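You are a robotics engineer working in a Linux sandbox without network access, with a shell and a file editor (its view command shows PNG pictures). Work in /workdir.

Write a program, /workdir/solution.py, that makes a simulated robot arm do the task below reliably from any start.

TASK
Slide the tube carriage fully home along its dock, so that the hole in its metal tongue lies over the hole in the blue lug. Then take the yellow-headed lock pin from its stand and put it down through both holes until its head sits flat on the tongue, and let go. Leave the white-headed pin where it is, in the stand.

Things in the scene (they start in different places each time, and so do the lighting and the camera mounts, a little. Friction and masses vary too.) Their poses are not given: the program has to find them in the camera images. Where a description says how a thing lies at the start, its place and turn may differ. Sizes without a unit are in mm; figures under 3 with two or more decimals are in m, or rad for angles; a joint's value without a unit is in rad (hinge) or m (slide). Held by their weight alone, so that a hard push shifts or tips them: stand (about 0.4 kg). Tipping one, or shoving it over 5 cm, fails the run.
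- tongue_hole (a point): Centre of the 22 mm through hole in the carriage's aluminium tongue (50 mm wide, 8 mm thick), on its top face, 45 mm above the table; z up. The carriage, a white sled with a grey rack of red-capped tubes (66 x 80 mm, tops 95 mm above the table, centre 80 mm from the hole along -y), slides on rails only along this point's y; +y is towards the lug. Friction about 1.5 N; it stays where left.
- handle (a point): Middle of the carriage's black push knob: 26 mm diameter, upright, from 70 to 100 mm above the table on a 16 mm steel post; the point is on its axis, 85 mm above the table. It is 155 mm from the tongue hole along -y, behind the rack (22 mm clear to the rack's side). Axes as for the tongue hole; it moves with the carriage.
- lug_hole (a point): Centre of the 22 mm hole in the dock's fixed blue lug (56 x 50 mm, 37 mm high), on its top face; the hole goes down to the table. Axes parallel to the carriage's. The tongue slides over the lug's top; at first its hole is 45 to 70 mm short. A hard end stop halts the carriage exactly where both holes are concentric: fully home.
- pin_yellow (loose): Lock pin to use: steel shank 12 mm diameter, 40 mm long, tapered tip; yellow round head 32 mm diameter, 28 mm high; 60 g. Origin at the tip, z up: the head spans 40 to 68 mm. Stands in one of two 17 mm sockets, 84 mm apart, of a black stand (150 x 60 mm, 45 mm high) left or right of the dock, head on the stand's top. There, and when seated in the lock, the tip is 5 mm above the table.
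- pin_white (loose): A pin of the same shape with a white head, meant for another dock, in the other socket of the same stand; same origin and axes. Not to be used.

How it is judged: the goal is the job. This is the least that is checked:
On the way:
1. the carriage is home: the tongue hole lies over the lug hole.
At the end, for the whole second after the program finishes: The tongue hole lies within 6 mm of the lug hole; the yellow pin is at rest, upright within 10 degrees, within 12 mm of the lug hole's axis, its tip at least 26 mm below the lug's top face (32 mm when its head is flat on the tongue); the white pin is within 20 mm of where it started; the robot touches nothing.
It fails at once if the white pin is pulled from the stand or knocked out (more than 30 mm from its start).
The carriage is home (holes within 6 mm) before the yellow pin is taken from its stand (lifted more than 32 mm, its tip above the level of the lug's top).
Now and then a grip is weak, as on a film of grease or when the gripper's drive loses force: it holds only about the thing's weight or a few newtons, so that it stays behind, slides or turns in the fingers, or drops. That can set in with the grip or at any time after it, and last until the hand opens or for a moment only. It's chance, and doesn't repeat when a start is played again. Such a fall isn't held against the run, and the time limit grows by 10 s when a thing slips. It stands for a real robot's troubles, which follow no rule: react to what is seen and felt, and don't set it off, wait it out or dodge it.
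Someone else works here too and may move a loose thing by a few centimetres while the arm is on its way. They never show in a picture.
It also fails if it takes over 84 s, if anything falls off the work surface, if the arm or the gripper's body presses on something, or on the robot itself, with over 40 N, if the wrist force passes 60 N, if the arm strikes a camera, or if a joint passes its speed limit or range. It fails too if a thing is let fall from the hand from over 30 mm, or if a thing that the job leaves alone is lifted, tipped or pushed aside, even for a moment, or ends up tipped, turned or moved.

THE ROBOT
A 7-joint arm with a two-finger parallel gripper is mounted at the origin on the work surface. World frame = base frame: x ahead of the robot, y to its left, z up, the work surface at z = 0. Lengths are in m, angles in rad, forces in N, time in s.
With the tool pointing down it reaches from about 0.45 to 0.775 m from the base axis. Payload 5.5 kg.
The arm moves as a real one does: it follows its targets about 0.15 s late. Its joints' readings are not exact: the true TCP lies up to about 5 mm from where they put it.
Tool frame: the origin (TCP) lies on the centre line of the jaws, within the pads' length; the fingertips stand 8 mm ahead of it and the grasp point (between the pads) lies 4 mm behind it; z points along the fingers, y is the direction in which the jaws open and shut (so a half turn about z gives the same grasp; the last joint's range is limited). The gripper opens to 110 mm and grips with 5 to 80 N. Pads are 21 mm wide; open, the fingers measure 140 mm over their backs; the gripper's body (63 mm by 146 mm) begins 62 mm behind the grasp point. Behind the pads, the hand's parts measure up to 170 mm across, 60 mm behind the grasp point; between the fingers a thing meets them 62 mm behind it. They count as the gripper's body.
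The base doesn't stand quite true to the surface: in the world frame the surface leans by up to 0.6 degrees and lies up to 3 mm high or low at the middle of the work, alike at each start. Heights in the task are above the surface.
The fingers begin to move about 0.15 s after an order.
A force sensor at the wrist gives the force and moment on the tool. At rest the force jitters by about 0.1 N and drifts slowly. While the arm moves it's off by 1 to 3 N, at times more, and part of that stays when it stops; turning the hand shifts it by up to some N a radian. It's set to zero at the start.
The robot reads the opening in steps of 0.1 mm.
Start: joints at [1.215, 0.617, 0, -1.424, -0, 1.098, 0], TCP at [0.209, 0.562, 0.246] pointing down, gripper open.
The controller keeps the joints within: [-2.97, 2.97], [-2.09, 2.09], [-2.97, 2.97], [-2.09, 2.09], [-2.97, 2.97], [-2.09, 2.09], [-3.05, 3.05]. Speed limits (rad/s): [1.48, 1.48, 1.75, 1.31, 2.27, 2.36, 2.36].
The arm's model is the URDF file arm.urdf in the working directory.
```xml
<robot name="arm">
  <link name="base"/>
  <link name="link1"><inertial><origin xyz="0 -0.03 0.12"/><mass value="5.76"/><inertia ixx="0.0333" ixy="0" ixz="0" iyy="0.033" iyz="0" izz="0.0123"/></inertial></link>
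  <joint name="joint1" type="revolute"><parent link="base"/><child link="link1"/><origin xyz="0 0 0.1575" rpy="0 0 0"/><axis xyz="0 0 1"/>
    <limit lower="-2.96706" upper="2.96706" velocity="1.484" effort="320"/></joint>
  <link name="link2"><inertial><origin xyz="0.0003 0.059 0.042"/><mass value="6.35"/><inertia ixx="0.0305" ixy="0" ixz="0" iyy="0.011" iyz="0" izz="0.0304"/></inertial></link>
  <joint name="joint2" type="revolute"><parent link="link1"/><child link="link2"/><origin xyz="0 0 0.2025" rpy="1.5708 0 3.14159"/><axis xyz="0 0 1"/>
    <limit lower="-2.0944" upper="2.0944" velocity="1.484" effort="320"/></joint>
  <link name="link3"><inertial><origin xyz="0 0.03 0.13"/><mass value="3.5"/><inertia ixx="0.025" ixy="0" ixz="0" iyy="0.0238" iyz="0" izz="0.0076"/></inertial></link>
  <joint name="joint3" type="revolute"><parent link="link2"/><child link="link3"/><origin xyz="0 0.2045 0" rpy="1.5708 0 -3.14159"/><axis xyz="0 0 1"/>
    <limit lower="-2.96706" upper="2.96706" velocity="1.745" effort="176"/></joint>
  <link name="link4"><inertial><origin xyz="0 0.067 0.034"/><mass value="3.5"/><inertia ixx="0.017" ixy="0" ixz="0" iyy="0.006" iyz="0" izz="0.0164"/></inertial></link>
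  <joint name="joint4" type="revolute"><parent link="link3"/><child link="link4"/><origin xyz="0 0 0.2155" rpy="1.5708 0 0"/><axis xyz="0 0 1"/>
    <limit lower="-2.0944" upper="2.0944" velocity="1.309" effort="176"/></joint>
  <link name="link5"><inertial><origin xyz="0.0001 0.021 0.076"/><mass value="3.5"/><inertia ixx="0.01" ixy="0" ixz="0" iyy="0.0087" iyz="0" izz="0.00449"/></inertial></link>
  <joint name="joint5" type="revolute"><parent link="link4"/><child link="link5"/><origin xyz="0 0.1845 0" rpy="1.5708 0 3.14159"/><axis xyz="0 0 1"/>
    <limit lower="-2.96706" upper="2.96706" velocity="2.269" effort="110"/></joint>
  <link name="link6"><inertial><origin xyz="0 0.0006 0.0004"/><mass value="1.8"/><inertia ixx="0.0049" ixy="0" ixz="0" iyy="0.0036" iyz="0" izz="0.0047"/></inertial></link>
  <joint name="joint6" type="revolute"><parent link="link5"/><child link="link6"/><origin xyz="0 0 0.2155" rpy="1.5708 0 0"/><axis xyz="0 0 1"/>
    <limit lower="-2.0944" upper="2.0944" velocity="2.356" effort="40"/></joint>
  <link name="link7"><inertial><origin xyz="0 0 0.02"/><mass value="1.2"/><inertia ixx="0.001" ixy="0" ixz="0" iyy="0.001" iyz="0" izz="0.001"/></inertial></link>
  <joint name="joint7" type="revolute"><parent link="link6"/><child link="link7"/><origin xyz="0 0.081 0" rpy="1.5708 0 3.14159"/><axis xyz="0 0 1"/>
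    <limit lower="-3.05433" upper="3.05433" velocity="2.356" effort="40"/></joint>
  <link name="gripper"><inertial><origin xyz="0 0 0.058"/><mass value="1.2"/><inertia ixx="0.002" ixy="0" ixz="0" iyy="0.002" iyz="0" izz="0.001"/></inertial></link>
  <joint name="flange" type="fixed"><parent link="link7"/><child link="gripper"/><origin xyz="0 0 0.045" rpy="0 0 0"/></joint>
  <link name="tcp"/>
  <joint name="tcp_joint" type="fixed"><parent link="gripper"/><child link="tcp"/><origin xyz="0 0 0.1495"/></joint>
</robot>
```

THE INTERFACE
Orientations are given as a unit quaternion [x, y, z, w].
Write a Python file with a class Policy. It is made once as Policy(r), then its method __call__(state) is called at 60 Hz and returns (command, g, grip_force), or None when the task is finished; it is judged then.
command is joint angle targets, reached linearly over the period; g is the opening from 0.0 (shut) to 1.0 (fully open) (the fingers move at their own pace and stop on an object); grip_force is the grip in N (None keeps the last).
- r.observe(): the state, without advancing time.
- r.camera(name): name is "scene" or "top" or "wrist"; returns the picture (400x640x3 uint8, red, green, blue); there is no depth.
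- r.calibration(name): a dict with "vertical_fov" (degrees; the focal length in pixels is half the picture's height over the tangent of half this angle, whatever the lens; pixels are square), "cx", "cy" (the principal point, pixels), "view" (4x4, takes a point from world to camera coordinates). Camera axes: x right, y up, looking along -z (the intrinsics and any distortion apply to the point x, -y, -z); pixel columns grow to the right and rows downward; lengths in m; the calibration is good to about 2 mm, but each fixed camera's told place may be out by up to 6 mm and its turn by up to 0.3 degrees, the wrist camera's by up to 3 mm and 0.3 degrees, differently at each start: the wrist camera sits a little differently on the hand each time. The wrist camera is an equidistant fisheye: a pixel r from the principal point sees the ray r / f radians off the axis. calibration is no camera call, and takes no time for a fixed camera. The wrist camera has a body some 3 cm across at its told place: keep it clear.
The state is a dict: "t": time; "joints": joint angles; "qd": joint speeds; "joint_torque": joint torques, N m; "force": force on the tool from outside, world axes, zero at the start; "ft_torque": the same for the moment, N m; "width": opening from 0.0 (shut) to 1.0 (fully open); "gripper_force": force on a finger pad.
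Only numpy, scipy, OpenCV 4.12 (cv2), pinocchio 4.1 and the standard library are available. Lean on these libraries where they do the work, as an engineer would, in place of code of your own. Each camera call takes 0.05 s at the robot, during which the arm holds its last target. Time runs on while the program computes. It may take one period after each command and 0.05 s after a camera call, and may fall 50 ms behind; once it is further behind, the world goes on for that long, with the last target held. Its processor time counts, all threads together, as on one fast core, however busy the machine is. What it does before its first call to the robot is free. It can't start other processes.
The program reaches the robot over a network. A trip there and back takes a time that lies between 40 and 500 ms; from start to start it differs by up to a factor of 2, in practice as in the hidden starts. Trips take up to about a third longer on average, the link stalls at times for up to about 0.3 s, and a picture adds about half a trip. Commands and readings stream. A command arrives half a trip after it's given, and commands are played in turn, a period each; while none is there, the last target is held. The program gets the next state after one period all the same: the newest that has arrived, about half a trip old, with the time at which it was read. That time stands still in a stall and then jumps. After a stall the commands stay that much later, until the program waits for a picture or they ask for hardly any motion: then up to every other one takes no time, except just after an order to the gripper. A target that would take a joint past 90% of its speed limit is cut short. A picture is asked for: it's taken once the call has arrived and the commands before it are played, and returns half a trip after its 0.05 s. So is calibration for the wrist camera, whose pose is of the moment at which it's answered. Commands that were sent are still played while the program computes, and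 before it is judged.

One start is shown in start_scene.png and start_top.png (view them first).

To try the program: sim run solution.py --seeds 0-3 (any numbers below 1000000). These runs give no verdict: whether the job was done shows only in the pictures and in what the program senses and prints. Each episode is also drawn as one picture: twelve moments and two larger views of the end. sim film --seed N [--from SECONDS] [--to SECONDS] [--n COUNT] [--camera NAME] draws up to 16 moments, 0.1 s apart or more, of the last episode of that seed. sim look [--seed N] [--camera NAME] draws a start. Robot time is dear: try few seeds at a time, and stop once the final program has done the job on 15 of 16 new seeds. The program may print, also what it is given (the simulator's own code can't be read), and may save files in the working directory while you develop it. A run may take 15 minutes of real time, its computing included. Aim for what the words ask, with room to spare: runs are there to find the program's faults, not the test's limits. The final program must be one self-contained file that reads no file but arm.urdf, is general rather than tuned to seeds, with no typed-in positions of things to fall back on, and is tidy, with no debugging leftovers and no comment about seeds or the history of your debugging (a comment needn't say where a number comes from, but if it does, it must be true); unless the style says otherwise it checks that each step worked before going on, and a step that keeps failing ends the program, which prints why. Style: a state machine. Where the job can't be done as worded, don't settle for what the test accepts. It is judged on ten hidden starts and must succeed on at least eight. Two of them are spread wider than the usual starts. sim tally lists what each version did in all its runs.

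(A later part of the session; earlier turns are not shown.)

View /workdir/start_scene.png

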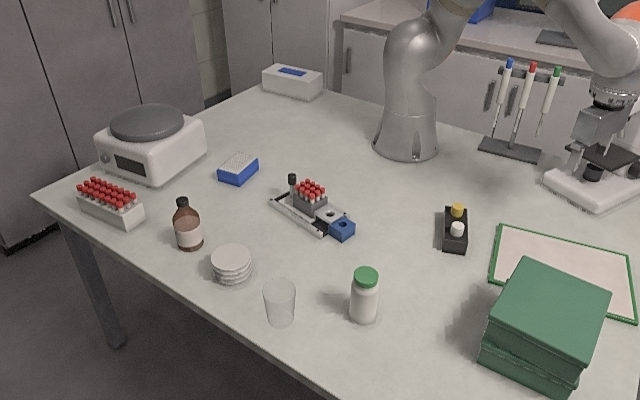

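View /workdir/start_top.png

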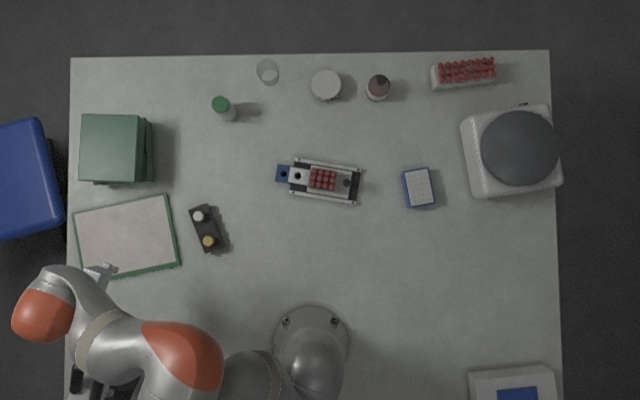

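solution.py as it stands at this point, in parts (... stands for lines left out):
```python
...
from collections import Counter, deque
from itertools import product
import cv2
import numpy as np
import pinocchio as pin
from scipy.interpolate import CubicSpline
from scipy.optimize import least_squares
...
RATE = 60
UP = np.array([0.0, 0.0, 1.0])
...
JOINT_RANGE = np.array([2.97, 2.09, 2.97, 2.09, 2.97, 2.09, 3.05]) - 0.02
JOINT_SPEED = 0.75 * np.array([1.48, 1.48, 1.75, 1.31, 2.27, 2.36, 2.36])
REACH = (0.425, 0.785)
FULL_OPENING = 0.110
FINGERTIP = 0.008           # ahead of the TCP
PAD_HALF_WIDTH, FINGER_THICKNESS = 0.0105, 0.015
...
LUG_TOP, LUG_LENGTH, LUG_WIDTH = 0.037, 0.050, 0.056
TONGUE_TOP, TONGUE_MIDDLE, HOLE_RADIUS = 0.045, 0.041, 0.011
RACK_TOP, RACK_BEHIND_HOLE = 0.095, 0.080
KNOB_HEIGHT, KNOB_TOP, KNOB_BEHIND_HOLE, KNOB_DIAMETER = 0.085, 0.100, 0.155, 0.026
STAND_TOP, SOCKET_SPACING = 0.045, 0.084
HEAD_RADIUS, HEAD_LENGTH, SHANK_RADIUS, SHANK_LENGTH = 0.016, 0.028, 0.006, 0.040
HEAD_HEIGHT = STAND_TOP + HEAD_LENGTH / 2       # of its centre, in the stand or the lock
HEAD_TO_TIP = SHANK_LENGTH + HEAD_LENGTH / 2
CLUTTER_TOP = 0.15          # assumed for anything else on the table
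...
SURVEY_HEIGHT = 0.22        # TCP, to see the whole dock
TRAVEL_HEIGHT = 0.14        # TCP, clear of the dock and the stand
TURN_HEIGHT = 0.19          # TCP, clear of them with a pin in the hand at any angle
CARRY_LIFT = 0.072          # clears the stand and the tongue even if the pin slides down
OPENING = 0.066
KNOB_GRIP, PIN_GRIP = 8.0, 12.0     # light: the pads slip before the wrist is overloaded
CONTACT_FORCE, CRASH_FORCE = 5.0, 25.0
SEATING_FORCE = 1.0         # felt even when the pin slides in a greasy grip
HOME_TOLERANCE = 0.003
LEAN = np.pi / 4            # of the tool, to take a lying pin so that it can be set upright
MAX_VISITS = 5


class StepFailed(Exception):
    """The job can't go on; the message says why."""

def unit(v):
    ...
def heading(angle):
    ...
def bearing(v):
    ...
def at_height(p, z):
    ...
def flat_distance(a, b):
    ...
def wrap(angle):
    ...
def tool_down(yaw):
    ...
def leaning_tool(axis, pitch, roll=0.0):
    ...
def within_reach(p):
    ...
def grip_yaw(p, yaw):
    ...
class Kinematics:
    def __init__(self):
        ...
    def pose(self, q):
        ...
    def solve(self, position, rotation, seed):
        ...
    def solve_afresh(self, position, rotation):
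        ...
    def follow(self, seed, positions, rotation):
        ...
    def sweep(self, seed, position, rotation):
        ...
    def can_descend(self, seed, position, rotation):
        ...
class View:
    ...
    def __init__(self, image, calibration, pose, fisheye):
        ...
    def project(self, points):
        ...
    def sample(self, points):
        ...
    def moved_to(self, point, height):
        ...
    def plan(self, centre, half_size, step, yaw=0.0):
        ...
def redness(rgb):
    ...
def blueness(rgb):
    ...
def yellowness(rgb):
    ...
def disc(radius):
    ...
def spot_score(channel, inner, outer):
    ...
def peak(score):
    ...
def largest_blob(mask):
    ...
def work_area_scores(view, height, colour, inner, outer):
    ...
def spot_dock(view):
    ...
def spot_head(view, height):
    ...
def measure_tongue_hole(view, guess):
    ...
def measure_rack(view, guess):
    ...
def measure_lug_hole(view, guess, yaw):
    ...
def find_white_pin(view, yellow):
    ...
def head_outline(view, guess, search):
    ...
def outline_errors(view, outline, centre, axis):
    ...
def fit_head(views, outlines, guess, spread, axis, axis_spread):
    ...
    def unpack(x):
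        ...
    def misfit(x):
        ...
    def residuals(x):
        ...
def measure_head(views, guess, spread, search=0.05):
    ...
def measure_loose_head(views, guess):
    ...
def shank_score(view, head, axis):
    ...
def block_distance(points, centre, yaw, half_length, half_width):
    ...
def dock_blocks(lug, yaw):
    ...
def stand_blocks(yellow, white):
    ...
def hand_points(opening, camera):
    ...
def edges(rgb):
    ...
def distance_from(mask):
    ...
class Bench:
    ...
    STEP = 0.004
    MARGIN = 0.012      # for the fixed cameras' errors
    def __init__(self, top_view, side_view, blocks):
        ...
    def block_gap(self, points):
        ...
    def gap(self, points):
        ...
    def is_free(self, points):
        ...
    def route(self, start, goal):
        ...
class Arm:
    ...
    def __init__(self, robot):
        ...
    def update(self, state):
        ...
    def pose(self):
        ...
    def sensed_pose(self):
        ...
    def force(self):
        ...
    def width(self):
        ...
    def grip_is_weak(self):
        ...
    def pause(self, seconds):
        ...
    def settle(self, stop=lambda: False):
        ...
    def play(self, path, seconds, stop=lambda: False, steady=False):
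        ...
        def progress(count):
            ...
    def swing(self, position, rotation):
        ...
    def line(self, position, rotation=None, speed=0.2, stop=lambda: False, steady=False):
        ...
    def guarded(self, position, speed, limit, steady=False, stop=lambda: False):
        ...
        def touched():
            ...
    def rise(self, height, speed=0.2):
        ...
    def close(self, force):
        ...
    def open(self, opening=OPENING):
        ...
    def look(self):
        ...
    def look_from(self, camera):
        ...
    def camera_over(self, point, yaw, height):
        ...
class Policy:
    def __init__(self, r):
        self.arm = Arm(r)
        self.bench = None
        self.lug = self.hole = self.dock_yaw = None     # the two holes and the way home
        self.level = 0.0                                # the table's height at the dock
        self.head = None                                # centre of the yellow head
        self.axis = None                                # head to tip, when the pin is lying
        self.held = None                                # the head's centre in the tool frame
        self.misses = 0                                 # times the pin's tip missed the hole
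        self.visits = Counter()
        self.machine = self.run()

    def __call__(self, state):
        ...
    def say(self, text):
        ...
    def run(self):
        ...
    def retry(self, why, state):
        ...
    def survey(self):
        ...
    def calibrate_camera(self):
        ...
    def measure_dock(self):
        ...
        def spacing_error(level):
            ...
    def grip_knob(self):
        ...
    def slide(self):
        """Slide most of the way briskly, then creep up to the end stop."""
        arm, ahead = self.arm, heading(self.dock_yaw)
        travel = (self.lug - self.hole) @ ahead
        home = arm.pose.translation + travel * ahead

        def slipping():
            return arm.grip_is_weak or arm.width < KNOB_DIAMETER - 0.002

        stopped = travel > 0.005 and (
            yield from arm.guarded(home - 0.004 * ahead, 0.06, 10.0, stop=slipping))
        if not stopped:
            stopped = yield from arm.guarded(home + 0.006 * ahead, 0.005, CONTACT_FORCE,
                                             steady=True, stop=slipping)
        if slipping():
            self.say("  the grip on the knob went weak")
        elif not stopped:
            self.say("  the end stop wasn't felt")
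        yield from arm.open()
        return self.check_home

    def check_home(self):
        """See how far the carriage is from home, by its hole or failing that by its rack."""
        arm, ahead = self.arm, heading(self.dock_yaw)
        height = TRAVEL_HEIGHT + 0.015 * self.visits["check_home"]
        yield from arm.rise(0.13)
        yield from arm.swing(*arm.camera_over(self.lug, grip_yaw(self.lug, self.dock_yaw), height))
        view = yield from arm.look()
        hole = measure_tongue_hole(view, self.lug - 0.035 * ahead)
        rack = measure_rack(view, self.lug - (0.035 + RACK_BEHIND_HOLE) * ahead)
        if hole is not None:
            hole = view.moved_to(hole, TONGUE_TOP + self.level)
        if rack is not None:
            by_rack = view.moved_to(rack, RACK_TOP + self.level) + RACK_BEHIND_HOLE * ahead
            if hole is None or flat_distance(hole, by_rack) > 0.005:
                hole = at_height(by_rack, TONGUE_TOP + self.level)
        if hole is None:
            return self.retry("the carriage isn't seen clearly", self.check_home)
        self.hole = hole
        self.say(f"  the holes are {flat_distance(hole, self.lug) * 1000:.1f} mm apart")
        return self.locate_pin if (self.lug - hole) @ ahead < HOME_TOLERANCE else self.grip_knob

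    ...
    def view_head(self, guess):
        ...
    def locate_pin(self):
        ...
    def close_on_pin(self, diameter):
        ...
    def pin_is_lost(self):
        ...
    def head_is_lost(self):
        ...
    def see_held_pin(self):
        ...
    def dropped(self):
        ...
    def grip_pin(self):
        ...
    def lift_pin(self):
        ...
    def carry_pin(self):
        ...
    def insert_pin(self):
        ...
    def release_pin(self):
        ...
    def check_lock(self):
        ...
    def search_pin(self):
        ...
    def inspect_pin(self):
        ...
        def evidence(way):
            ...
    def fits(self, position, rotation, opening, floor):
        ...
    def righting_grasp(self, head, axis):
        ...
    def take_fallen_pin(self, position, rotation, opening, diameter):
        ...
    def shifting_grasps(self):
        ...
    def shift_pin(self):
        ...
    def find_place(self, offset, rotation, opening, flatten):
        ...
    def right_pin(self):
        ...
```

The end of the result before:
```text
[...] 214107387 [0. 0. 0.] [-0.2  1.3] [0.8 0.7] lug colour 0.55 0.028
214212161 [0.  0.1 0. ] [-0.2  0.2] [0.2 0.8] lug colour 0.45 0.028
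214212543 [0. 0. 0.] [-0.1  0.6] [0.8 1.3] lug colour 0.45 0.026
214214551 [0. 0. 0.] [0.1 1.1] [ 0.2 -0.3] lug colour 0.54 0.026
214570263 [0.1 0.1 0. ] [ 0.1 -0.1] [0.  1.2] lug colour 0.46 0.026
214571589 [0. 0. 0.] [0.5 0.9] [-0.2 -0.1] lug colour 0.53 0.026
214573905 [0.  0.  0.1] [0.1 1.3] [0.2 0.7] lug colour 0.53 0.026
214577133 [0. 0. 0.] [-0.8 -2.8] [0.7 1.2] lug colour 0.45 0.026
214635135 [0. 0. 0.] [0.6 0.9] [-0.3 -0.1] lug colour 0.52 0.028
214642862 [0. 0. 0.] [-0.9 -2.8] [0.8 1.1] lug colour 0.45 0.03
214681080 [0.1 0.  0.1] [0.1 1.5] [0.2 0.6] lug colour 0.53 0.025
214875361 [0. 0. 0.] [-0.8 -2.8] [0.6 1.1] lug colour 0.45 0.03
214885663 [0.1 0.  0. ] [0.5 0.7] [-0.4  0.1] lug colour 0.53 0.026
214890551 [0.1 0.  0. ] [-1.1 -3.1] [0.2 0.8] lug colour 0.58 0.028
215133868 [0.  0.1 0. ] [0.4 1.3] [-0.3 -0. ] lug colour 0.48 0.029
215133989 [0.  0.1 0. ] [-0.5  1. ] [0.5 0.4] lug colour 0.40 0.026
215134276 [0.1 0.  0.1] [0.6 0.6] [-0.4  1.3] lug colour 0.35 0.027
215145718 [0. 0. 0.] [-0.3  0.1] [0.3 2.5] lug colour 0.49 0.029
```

```bash
cd /workdir; python3 - <<'E'
s=open('solution.py').read()
def rep(a,b):
    global s
    assert s.count(a)==1,(s.count(a),a); s=s.replace(a,b)
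rep("HOME_TOLERANCE = 0.003\n","HOME_TOLERANCE = 0.0015     # as seen; twice this if the end stop was felt\n")
rep('''        if slipping():
            self.say("  the grip on the knob went weak")
        elif not stopped:
            self.say("  the end stop wasn't felt")
''','''        self.stop_felt = stopped and not slipping()
        if not self.stop_felt:
            self.say("  the grip on the knob went weak" if stopped else "  no end stop was felt")
''')
rep('''        return self.locate_pin if (self.lug - hole) @ ahead < HOME_TOLERANCE else self.grip_knob
''','''        tolerance = HOME_TOLERANCE * (2 if self.stop_felt else 1)
        return self.locate_pin if (self.lug - hole) @ ahead < tolerance else self.grip_knob
''')
rep('''        self.head = None       ''','''        self.stop_felt = False
        self.head = None       ''')
open('solution.py','w').write(s)
E
cat solution.py rec.txt > dev.py; sim run dev.py --seeds 102,132,117 | grep -vE "s  [a-z_]+$"; sed -n '/^class Arm/,$p' solution.py
```

```text
seed 102: ran (40.35 s, 0.14 s of it while the program computed)
  peaks (forces smoothed over 0.04 s; joint_speed as a share of its limit): {'wrist_N': 25.8, 'joint_speed': 0.74}
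  printed:
      8.0 s    the carriage is 67.8 mm short
     16.4 s    the holes are 0.7 mm apart
    DBG [ 0.49851651 -0.41153191  0.05959959] 0.48036607156804023 -0.007999999999999998
    DBG between [ 0.2 -0.4 -0.1] 0.4678848932115199
    DBG held [ 0.3 -0.1  0.2] 0.8241765657197727 11.999856233596802
    DBG held [ 0.2 -0.1 -0.5] 2.0027030441782374 11.999891102313995
    DBG felt 3.4050421258756955
    DBG [0.54710399 0.21375313 0.05236252] 0.9424146007685429 -0.007999999999999998
     38.6 s    the head is 0.9 mm off the axis and -2.0 mm from the height at which it touched
     38.6 s  done: the carriage is home and the yellow pin is seated
    d/r_215352375.pkl
seed 132: ran (36.91 s, 0.12 s of it while the program computed)
  peaks (forces smoothed over 0.04 s; joint_speed as a share of its limit): {'wrist_N': 26.41, 'joint_speed': 0.74}
  printed:
      7.5 s    the carriage is 54.6 mm short
     16.8 s    the holes are 1.3 mm apart
    DBG [0.38709409 0.33802239 0.05820089] 0.5334781769938483 -0.001999999999999993
    DBG between [ 0.1  0.5 -0.1] 1.2361914217439645
    DBG held [ 0.5  0.1 -5.9] 2.6912551932050923 12.000005543231964
    DBG held [0.5 0.1 0.4] 2.7545959700348814 11.999941170215607
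    DBG felt 1.556349197507828
    DBG [0.41303722 0.14365722 0.05617539] 0.9706720908535333 -0.001999999999999993
     35.2 s    the head is 1.5 mm off the axis and -2.4 mm from the height at which it touched
     35.2 s  done: the carriage is home and the yellow pin is seated
    d/r_215348801.pkl
seed 117: ran (38.96 s, 0.14 s of it while the program computed)
  peaks (forces smoothed over 0.04 s; joint_speed as a share of its limit): {'wrist_N': 26.46, 'joint_speed': 0.74}
  printed:
      7.8 s    the carriage is 67.5 mm short
     16.2 s    the holes are 0.5 mm apart
    DBG [ 0.50844795 -0.25269121  0.05752319] 0.5481077651127373 -0.006499999999999997
    DBG between [-0.1 -0.8 -0.1] 0.669400187046867
    DBG held [ 0.2 -0.1 -0.2] 0.8537172389992869 11.999936252832413
    DBG held [ 0.  -0.2 -0.4] 1.2128728144583778 11.999925523996353
    DBG felt 1.4504992384964943
    DBG [0.51869911 0.1253067  0.0540362 ] 0.5010997106545115 -0.006499999999999997
     37.2 s    the head is 0.4 mm off the axis and +0.1 mm from the height at which it touched
     37.2 s  done: the carriage is home and the yellow pin is seated
    d/r_215349650.pkl
seed 102 drawn, picture: /workdir/pics/film_36_102.png
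seed 117 drawn, picture: /workdir/pics/film_36_117.png
seed 132 drawn, picture: /workdir/pics/film_36_132.png
3 run
class Arm:
    """Motions and senses. The generator methods yield once per control period."""

    def __init__(self, robot):
        self.robot = robot
        self.kin = Kinematics()
        self.state = robot.observe()
        self.q = np.array(self.state["joints"])
        self.opening, self.grip = FULL_OPENING, KNOB_GRIP
        self.forces = deque([np.zeros(3)], maxlen=4)
        self.lens = robot.calibration("wrist")
        self.mount = self.pose.inverse() * pin.SE3(np.array(self.lens["view"])).inverse()

    def update(self, state):
        self.state = state
        self.forces.append(np.array(state["force"]))

    @property
    def pose(self):
        """The commanded tool pose."""
        return self.kin.pose(self.q)

    @property
    def sensed_pose(self):
        return self.kin.pose(np.array(self.state["joints"]))

    @property
    def force(self):
        return np.mean(self.forces, axis=0)

    @property
    def width(self):
        return self.state["width"] * FULL_OPENING

    @property
    def grip_is_weak(self):
        return self.state["gripper_force"] < 0.8 * self.grip

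    def pause(self, seconds):
        for _ in range(int(seconds * RATE)):
            yield

    def settle(self, stop=lambda: False):
        """Wait until the readings have caught up with the command. True if stop came first."""
        for _ in range(int(1.5 * RATE)):
            if stop():
                return True
            if np.abs(self.state["joints"] - self.q).max() < 0.001:
                break
            yield
        return False

    def play(self, path, seconds, stop=lambda: False, steady=False):
        """Run a joint path, slower if the joints need it. True if stop cut it short."""
        if path is None:
            raise StepFailed("a pose is out of the arm's reach")
        curve = CubicSpline(np.linspace(0, 1, len(path)), path)

        def progress(count):
            u = np.linspace(0, 1, count + 1)
            return u if steady else (1 - np.cos(np.pi * u)) / 2

        needed = (np.abs(np.diff(curve(progress(50)), axis=0)) * 50 / JOINT_SPEED).max()
        for q in curve(progress(int(max(seconds, needed, 0.1) * RATE) + 1))[1:]:
            if stop():
                return True
            self.q = q
            yield
        return False

    def swing(self, position, rotation):
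        """Move through free space, in joint space."""
        distance = np.linalg.norm(position - self.pose.translation)
        yield from self.play(self.kin.sweep(self.q, position, rotation), 0.5 + distance / 0.4)

    def line(self, position, rotation=None, speed=0.2, stop=lambda: False, steady=False):
        """Move the TCP in a straight line. True if stop cut it short."""
        start = self.pose
        rotation = start.rotation if rotation is None else rotation
        distance = np.linalg.norm(position - start.translation)
        turn = np.linalg.norm(pin.log3(rotation @ start.rotation.T))
        points = np.linspace(start.translation, position, 4 + int(distance / 0.02 + turn / 0.1))
        seconds = distance / speed if steady else 0.3 + max(distance / speed, turn / 1.2)
        path = self.kin.follow(self.q, points[1:], rotation)
        return (yield from self.play(path, seconds, stop, steady))

    def guarded(self, position, speed, limit, steady=False, stop=lambda: False):
        """Move in a line until the force against the motion rises by limit. True if cut short."""
        rest, direction = self.force, unit(position - self.pose.translation)

        def touched():
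            change = self.force - rest
            return -change @ direction > limit or np.linalg.norm(change) > CRASH_FORCE or stop()

        return ((yield from self.line(position, speed=speed, stop=touched, steady=steady))
                or (yield from self.settle(touched)))

    def rise(self, height, speed=0.2):
        here = self.pose.translation
        if here[2] < height - 0.001:
            yield from self.line(at_height(here, height), speed=speed)

    def close(self, force):
        """Grip; returns the width at which the fingers stop."""
        before = self.width
        self.opening, self.grip = 0.0, force
        widths = deque(maxlen=12)
        for _ in range(int(2.5 * RATE)):
            yield
            if not widths or self.state["t"] > widths[-1][0]:
                widths.append((self.state["t"], self.width))
            still = len(widths) == widths.maxlen and abs(widths[0][1] - self.width) < 0.0003
            if still and self.width < before - 0.003:
                break
        return self.width

    def open(self, opening=OPENING):
        self.opening = opening
        for _ in range(int(2.5 * RATE)):
            if self.width > opening - 0.005:
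                return
            yield
        raise StepFailed("the gripper doesn't open")

    def look(self):
        """A wrist picture, taken when the arm has come to rest."""
        yield from self.pause(0.4)
        return View(self.robot.camera("wrist"), self.lens, self.pose * self.mount, True)

    def look_from(self, camera):
        """A picture from one of the fixed cameras."""
        lens = self.robot.calibration(camera)
        pose = pin.SE3(np.array(lens["view"])).inverse()
        return View(self.robot.camera(camera), lens, pose, False)

    def camera_over(self, point, yaw, height):
        """The tool pose, at a TCP height, that puts the wrist camera above point."""
        turn = np.clip(wrap(yaw - bearing(point)), -2.8, 2.8)
        rotation = tool_down(bearing(point) + turn)
        return within_reach(at_height(point - rotation @ self.mount.translation, height)), rotation


# ---------------------------------------------------------------- the job

class Policy:
    def __init__(self, r):
        self.arm = Arm(r)
        self.bench = None
        self.lug = self.hole = self.dock_yaw = None     # the two holes and the way home
        self.level = 0.0                                # the table's height at the dock
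        self.stop_felt = False
        self.head = None                                # centre of the yellow head
        self.axis = None                                # head to tip, when the pin is lying
        self.held = None                                # the head's centre in the tool frame
        self.misses = 0                                 # times the pin's tip missed the hole
        self.visits = Counter()
        self.machine = self.run()

    def __call__(self, state):
        self.arm.update(state)
        try:
            next(self.machine)
        except StopIteration:
            return None
        return self.arm.q, self.arm.opening / FULL_OPENING, self.arm.grip

    def say(self, text):
        print(f"{self.arm.state['t']:5.1f} s  {text}")

    def run(self):
        state = self.survey
        try:
            while state is not None:
                name = state.__name__
                self.visits[name] += 1
                if self.visits[name] > MAX_VISITS:
                    raise StepFailed(f"{name} was tried {MAX_VISITS} times")
                self.say(name)
                state = yield from state()
            self.say("done: the carriage is home and the yellow pin is seated")
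        except StepFailed as failure:
            self.say(f"giving up: {failure}")

    def retry(self, why, state):
        self.say(f"  {why}")
        return state

    # ------------------------------------------------------------ the carriage

    def survey(self):
        """Find the dock, the stand and the clutter roughly."""
        yield
        view = self.arm.look_from("top")
        dock, head = spot_dock(view), spot_head(view, HEAD_HEIGHT + HEAD_LENGTH / 2)
        if dock is None or head is None:
            return self.retry("the dock or the yellow pin isn't in the top picture", self.survey)
        self.lug, self.dock_yaw = dock
        self.head = at_height(head, HEAD_HEIGHT)
        blocks = dock_blocks(*dock) + stand_blocks(head, find_white_pin(view, head))
        self.bench = Bench(view, self.arm.look_from("scene"), blocks)
        return self.calibrate_camera

    def calibrate_camera(self):
        """See the tongue hole from opposite sides: a mismatch is the camera mount's error."""
        arm, ahead = self.arm, heading(self.dock_yaw)
        height = SURVEY_HEIGHT + 0.015 * (self.visits["calibrate_camera"] - 1)
        holes, rotations = [], []
        for yaw in (self.dock_yaw + np.pi, self.dock_yaw):
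            yield from arm.swing(*arm.camera_over(self.lug - 0.03 * ahead, yaw, height))
            holes.append(measure_tongue_hole((yield from arm.look()), self.lug - 0.06 * ahead))
            rotations.append(arm.pose.rotation[:2, :2])
            if holes[-1] is None:
                return self.retry("the tongue hole isn't seen", self.calibrate_camera)
        error = np.linalg.solve(rotations[0] - rotations[1], (holes[1] - holes[0])[:2])
        if np.linalg.norm(error) > 0.008:
            return self.retry("the two pictures disagree", self.calibrate_camera)
        arm.mount.translation += at_height(error, 0.0)
        return self.measure_dock

    def measure_dock(self):
        """Measure both holes, the direction of the rails and the table's height."""
        arm, ahead = self.arm, heading(self.dock_yaw)
        view = yield from arm.look()
        hole = measure_tongue_hole(view, self.lug - 0.06 * ahead)
        rack = None if hole is None else measure_rack(view, hole - RACK_BEHIND_HOLE * ahead)
        lug = None if rack is None else measure_lug_hole(view, self.lug, bearing(hole - rack))
        if lug is None or abs((hole - lug) @ heading(bearing(lug - rack) + np.pi / 2)) > 0.003:
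            yield from arm.line(arm.pose.translation - 0.005 * ahead + 0.015 * UP)
            return self.retry("the dock isn't seen clearly", self.measure_dock)

        def spacing_error(level):
            spacing = flat_distance(*(view.moved_to(p, p[2] + level) for p in (hole, rack)))
            return abs(spacing - RACK_BEHIND_HOLE)

        self.level = min(np.arange(-0.009, 0.0091, 0.0005), key=spacing_error)
        self.lug, self.hole, rack = (view.moved_to(p, p[2] + self.level) for p in (lug, hole, rack))
        self.dock_yaw = bearing(self.lug - rack)
        self.say(f"  the carriage is {flat_distance(self.lug, self.hole) * 1000:.1f} mm short")
        return self.grip_knob

    def grip_knob(self):
        arm, ahead = self.arm, heading(self.dock_yaw)
        along = (self.hole - self.lug) @ ahead - KNOB_BEHIND_HOLE
        knob = at_height(self.lug + along * ahead, self.level + KNOB_HEIGHT + 0.003)
        arm.opening = OPENING
        yield from arm.swing(at_height(knob, 0.13), tool_down(grip_yaw(knob, self.dock_yaw)))
        if (yield from arm.guarded(knob, 0.07, 10.0)):
            return self.retry("the fingers met something beside the knob", self.check_home)
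        width = yield from arm.close(KNOB_GRIP)
        if abs(width - KNOB_DIAMETER) > 0.006:
            yield from arm.open()
            return self.retry(f"no knob in the hand ({width * 1000:.0f} mm)", self.check_home)
        return self.slide

    def slide(self):
        """Slide most of the way briskly, then creep up to the end stop."""
        arm, ahead = self.arm, heading(self.dock_yaw)
        travel = (self.lug - self.hole) @ ahead
        home = arm.pose.translation + travel * ahead

        def slipping():
            return arm.grip_is_weak or arm.width < KNOB_DIAMETER - 0.002

        stopped = travel > 0.005 and (
            yield from arm.guarded(home - 0.004 * ahead, 0.06, 10.0, stop=slipping))
        if not stopped:
            stopped = yield from arm.guarded(home + 0.006 * ahead, 0.005, CONTACT_FORCE,
                                             steady=True, stop=slipping)
        self.stop_felt = stopped and not slipping()
        if not self.stop_felt:
            self.say("  the grip on the knob went weak" if stopped else "  no end stop was felt")
        yield from arm.open()
        return self.check_home

    def check_home(self):
        """See how far the carriage is from home, by its hole or failing that by its rack."""
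        arm, ahead = self.arm, heading(self.dock_yaw)
        height = TRAVEL_HEIGHT + 0.015 * self.visits["check_home"]
< truncated lines 325-377 >
...       arm = self.arm
        opening = arm.opening
        if abs((yield from arm.close(PIN_GRIP)) - diameter) > 0.004:
            yield from arm.open(opening)
            return False
        self.held = arm.pose.actInv(self.head) * [1, 0, 1]
        return True

    def pin_is_lost(self):
        return self.arm.width < SHANK_RADIUS * 1.5

    def head_is_lost(self):
        return self.arm.width < HEAD_RADIUS * 1.6

    def see_held_pin(self):
        """Measure how far the upright pin has slid between the pads; returns that distance."""
        view = yield from self.arm.look()
        pose = self.arm.pose
        expected = pose.act(self.held)
        head, misfit = measure_head([view], expected, [0.0005, 0.0005, 0.02], search=0.02)
        print("DBG held", None if head is None else np.round((head - expected) * 1000, 1), misfit, self.arm.state["gripper_force"])
        if misfit > 4.0:
            return 0.0
        self.held = pose.actInv(at_height(expected, head[2]))
        return expected[2] - head[2]

    def dropped(self):
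        self.head = at_height(self.arm.sensed_pose.translation, HEAD_RADIUS)
        return self.retry("the pin was dropped", self.search_pin)

    def grip_pin(self):
        """Straddle the head, check that it is still there, and close."""
        arm = self.arm
        grasp = self.head + 0.004 * UP
        if (yield from arm.guarded(grasp, 0.08, 8.0)):
            return self.retry("the fingers met something beside the pin", self.locate_pin)
        head, misfit = measure_head([(yield from arm.look())], self.head, [0.1, 0.1, 0.0005])
        print("DBG between", None if head is None else np.round((head - self.head) * 1000, 1), misfit)
        if misfit > 3.0 or flat_distance(head, self.head) > 0.012:
            return self.retry("the pin has been moved", self.locate_pin)
        if flat_distance(head, self.head) > 0.002:
            self.head = at_height(head, self.head[2])
            yield from arm.line(at_height(head, grasp[2]), speed=0.03)
        if not (yield from self.close_on_pin(2 * HEAD_RADIUS)):
            return self.retry("the fingers missed the pin", self.locate_pin)
        return self.lift_pin

    def lift_pin(self):
        """Draw the pin out of its socket; put it back for a new grip if this one is poor."""
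        arm = self.arm
        yield from arm.line(arm.pose.translation + CARRY_LIFT * UP, speed=0.09,
                            stop=self.head_is_lost)
        slid = yield from self.see_held_pin()
        if self.head_is_lost():
            yield from arm.open()
            return self.retry("the pin slipped out of the hand", self.locate_pin)
        if slid > 0.007 or arm.grip_is_weak:
            back = self.head + 0.004 * UP - arm.pose.rotation @ self.held
            yield from arm.guarded(back, 0.07, CONTACT_FORCE, stop=self.head_is_lost)
            yield from arm.open()
            return self.retry("the grip on the pin is poor", self.locate_pin)
        return self.carry_pin

    def carry_pin(self):
        """Carry the pin low, round the things in the way or else over them, to above the holes."""
        arm = self.arm
        rotation = tool_down(grip_yaw(self.hole, self.dock_yaw))
        start = arm.pose.translation
        goal = at_height(self.hole - rotation @ self.held, start[2])
        route = self.bench.route(start, goal)
        path = None if route is None else arm.kin.follow(arm.q, route, rotation)
        if path is None:
            yield from arm.rise(TURN_HEIGHT)
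            route = np.array([arm.pose.translation, at_height(goal, TURN_HEIGHT)])
            path = arm.kin.sweep(arm.q, route[1], rotation)
        length = np.linalg.norm(np.diff(route, axis=0), axis=1).sum()
        if (yield from arm.play(path, 0.5 + length / 0.2, stop=self.head_is_lost)):
            return self.dropped()
        return self.insert_pin

    def insert_pin(self):
        """Lower the pin through the holes until its head is felt on the tongue."""
        arm = self.arm
        rotation = arm.pose.rotation
        shift = 0.005 * ((self.misses + 1) // 2) * (-1) ** self.misses
        fingertips = FINGERTIP * abs(rotation[2, 2]) + PAD_HALF_WIDTH * abs(rotation[2, 0])
        lowest = self.hole[2] + fingertips + 0.002
        yield from self.see_held_pin()
        if self.head_is_lost():
            return self.dropped()
        seated = (self.hole + HEAD_LENGTH / 2 * UP - rotation @ self.held
                  + shift * np.cross(rotation[:, 1], UP))
        yield from arm.line(seated + (SHANK_LENGTH + 0.01) * UP, speed=0.09)
        if (yield from arm.guarded(at_height(seated, max(seated[2], lowest) + 0.008), 0.035,
                                   CONTACT_FORCE, stop=self.head_is_lost)):
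            if arm.sensed_pose.translation[2] > seated[2] + 0.02 and not self.head_is_lost():
                self.misses += 1
                yield from arm.line(seated + CARRY_LIFT * UP, speed=0.09)
                return self.retry("the pin met something on its way down", self.insert_pin)
            return self.release_pin
        yield from arm.pause(0.2)
        if (yield from arm.guarded(at_height(seated, max(seated[2] - 0.008, lowest)), 0.004,
                                   SEATING_FORCE, steady=True, stop=self.head_is_lost)):
            self.hole[2] = arm.sensed_pose.act(self.held)[2] - HEAD_LENGTH / 2
            print("DBG felt", (arm.sensed_pose.translation - seated)[2] * 1000)
        else:
            self.say("  the tongue wasn't felt")
        return self.release_pin

    def release_pin(self):
        """Let go, while taking back the travel that was still on its way at the touch."""
        arm = self.arm
        arm.opening = OPENING
        yield from arm.line(at_height(arm.pose.translation, arm.sensed_pose.translation[2] + 0.001))
        yield from arm.open()
        return self.check_lock

    def check_lock(self):
        self.head = self.hole + HEAD_LENGTH / 2 * UP
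        head, _ = yield from self.view_head(self.head)
        if head is None or flat_distance(head, self.head) > 0.008:
            return self.retry("the pin isn't standing in the lock", self.search_pin)
        proud = head[2] - self.head[2]
        self.say(f"  the head is {flat_distance(head, self.head) * 1000:.1f} mm off the axis "
                 f"and {proud * 1000:+.1f} mm from the height at which it touched")
        if proud > 0.006:
            self.head = head
            return self.retry("the head isn't down on the tongue", self.grip_pin)
        return None

    # ------------------------------------------------------------ a pin that has gone astray

    def search_pin(self):
        """Look for the yellow head near where it was lost, or else from the top camera."""
        arm = self.arm
        yield from arm.open()
        yield from arm.rise(0.13)
        yaw = grip_yaw(self.head, self.dock_yaw)
        yield from arm.swing(within_reach(at_height(self.head, SURVEY_HEIGHT)), tool_down(yaw))
        height = (HEAD_RADIUS + HEAD_HEIGHT) / 2
        head = spot_head((yield from arm.look()), height)
        if head is None:
            aside = bearing(self.head) + (0.9 if self.visits["search_pin"] % 2 else -0.9)
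            aside = np.clip(aside, -1.2, 1.2)
            yield from arm.swing(at_height(0.5 * heading(aside), 0.3), tool_down(aside))
            yield from arm.pause(0.4)
            head = spot_head(arm.look_from("top"), height)
        if head is None:
            return self.retry("the yellow pin is nowhere to be seen", self.search_pin)
        self.head = head
        return self.inspect_pin

    def inspect_pin(self):
        """Measure from two places how the pin stands or lies."""
        arm = self.arm
        yaw = grip_yaw(self.head, self.dock_yaw)
        clear = self.bench.gap(at_height(self.head, KNOB_TOP + 0.01)) > 0.11
        views = []
        yield from arm.rise(0.13)
        for back in (0.075, 0.0):
            place = at_height(self.head - back * heading(yaw), TRAVEL_HEIGHT if clear else 0.17)
            yield from arm.swing(within_reach(place), tool_down(yaw))
            views.append((yield from arm.look()))
        head, axis, misfit = measure_loose_head(views, self.head)
        print("DBG loose", head, axis, misfit)
        if misfit > 2.0:
            return self.retry("the pin isn't seen clearly", self.search_pin)
        self.head = head
        if abs(head[2] - HEAD_HEIGHT - self.level) < 0.014 and abs(axis[2]) > 0.8:
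            return self.check_lock if flat_distance(head, self.hole) < 0.012 else self.locate_pin
        if abs(axis[2]) > 0.8:
            self.axis = UP
            return self.retry("the pin is standing on its head", self.shift_pin)
        if abs(axis[2]) < 0.25:
            axis = heading(bearing(axis))

        def evidence(way):
            free = self.bench.block_gap(head + 0.04 * way + 0.008 * UP) > 0
            return (1.0 if free else 0.2) * sum(shank_score(view, head, way) for view in views)

        print("DBG ends", evidence(axis), evidence(-axis))
        self.axis = max((axis, -axis), key=evidence)
        return self.shift_pin if self.righting_grasp(head, self.axis) is None else self.right_pin

    def fits(self, position, rotation, opening, floor):
        """Whether the hand can come down to a pose without touching anything."""
        points = position + hand_points(opening, self.arm.mount.translation) @ rotation.T
        return (points[:, 2].min() > floor + 0.0045
                and self.bench.is_free(points - self.level * UP)
                and self.arm.kin.can_descend(self.arm.q, position, rotation))

    def righting_grasp(self, head, axis):
        """The leaning grasp on a lying pin's head that can also hold it upright; or None."""
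        grasp = head + 0.003 * UP - 0.006 * axis, leaning_tool(axis, LEAN), 0.05
        return grasp if axis[2] == 0 and self.fits(*grasp, head[2] - HEAD_RADIUS) else None

    def take_fallen_pin(self, position, rotation, opening, diameter):
        """Grip the fallen pin and lift it. False if that fails."""
        arm = self.arm
        arm.opening = opening
        yield from arm.swing(at_height(position, TURN_HEIGHT), rotation)
        yield from arm.line(position + 0.035 * UP)
        if ((yield from arm.guarded(position, 0.04, 6.0))
                or not (yield from self.close_on_pin(diameter))):
            yield from arm.rise(0.13)
            return False
        yield from arm.rise(TURN_HEIGHT, 0.15)
        return not self.pin_is_lost()

    def shifting_grasps(self):
        """Grasps to try on the fallen pin, best first.

        Each is the TCP's offset from the head, the tool's rotation and the width gripped,
        and comes with the turn that lays the pin flat.
        """
        if self.axis[2] == 1:
            ways = [(heading(angle), -LEAN) for angle in np.arange(8) * np.pi / 4]
            grips = [(0.036, 2 * SHANK_RADIUS)]
        else:
            ways = [(heading(bearing(self.axis)), pitch) for pitch in (0, 0.35, -0.35, 0.7, -0.7)]
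            grips = [(0.0, 2 * HEAD_RADIUS), (0.033, 2 * SHANK_RADIUS), (0.043, 2 * SHANK_RADIUS)]
        for (flat, pitch), roll, (along, width), flip in product(ways, (0, 0.15, -0.15), grips,
                                                                 (0, np.pi)):
            flatten = pin.Quaternion.FromTwoVectors(self.axis, flat).matrix()
            rotation = flatten.T @ leaning_tool(flat, pitch, roll) @ pin.exp3(flip * UP)
            yield along * self.axis + 0.003 * flatten.T @ UP, rotation, width, flatten

    def shift_pin(self):
        """Take the fallen pin any way that fits and lay it where the leaning grasp does."""
        arm = self.arm
        for offset, rotation, width, flatten in self.shifting_grasps():
            opening = width + 0.014
            if self.fits(self.head + offset, rotation, opening, self.head[2] - HEAD_RADIUS):
                place = self.find_place(offset, rotation, opening, flatten)
                if place is not None:
                    break
        else:
            raise StepFailed("the pin lies where the hand can't get at it")
        if not (yield from self.take_fallen_pin(self.head + offset, rotation, opening, width)):
            return self.retry("the fallen pin wasn't picked up", self.search_pin)
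        spot, turn = place
        position = spot + turn @ offset + 0.003 * UP
        yield from arm.swing(at_height(position, TURN_HEIGHT), turn @ rotation)
        if self.pin_is_lost():
            return self.dropped()
        yield from arm.line(position + 0.02 * UP)
        yield from arm.guarded(position, 0.03, CONTACT_FORCE)
        yield from arm.open(opening)
        yield from arm.rise(0.13)
        arm.opening, self.head = OPENING, spot
        return self.inspect_pin

    def find_place(self, offset, rotation, opening, flatten):
        """A free spot for the head and a turn of the pin that allow the leaning grasp; or None."""
        spots = np.array([at_height(radius * heading(angle), HEAD_RADIUS + self.level)
                          for radius, angle in product(np.arange(0.46, 0.69, 0.03),
                                                       np.arange(-0.9, 0.91, 0.06))])
        room = self.bench.gap(spots)
        cost = np.linalg.norm(spots - self.head, axis=1) + 8 * np.maximum(0.1 - room, 0)
        angles = sorted(np.arange(-3, 5) * np.pi / 4, key=abs)
        for spot, angle in product(spots[np.argsort(cost)[:25]], angles):
            turn = pin.exp3(angle * UP) @ flatten
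            axis = heading(bearing(turn @ self.axis))
            rolled = [spot + 0.015 * side * np.cross(axis, UP) for side in (-1, 1)]
            if (self.bench.gap(spot + HEAD_TO_TIP * axis) > 0.025
                    and self.fits(spot + turn @ offset, turn @ rotation, opening, self.level)
                    and all(self.righting_grasp(head, axis) for head in rolled)):
                return spot, turn
        return None

    def right_pin(self):
        """Take the lying pin with a leaning hand, and lean the other way to hold it upright."""
        arm = self.arm
        grasp = self.righting_grasp(self.head, self.axis)
        if not (yield from self.take_fallen_pin(*grasp, 2 * HEAD_RADIUS)):
            return self.retry("the fallen pin wasn't picked up", self.search_pin)
        for turn in (0.0, 0.3, -0.3, 0.6, -0.6, 0.9, -0.9):
            rotation = leaning_tool(heading(self.dock_yaw + turn), LEAN - np.pi / 2)
            seated = self.hole + HEAD_LENGTH / 2 * UP - rotation @ self.held
            if self.fits(seated, rotation, OPENING, self.level):
                break
        else:
            raise StepFailed("the leaning hand has no room at the lock")
        yield from arm.swing(at_height(seated, TURN_HEIGHT), rotation)
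        if self.head_is_lost():
            return self.dropped()
        yield from arm.line(seated + CARRY_LIFT * UP)
        return self.insert_pin
```

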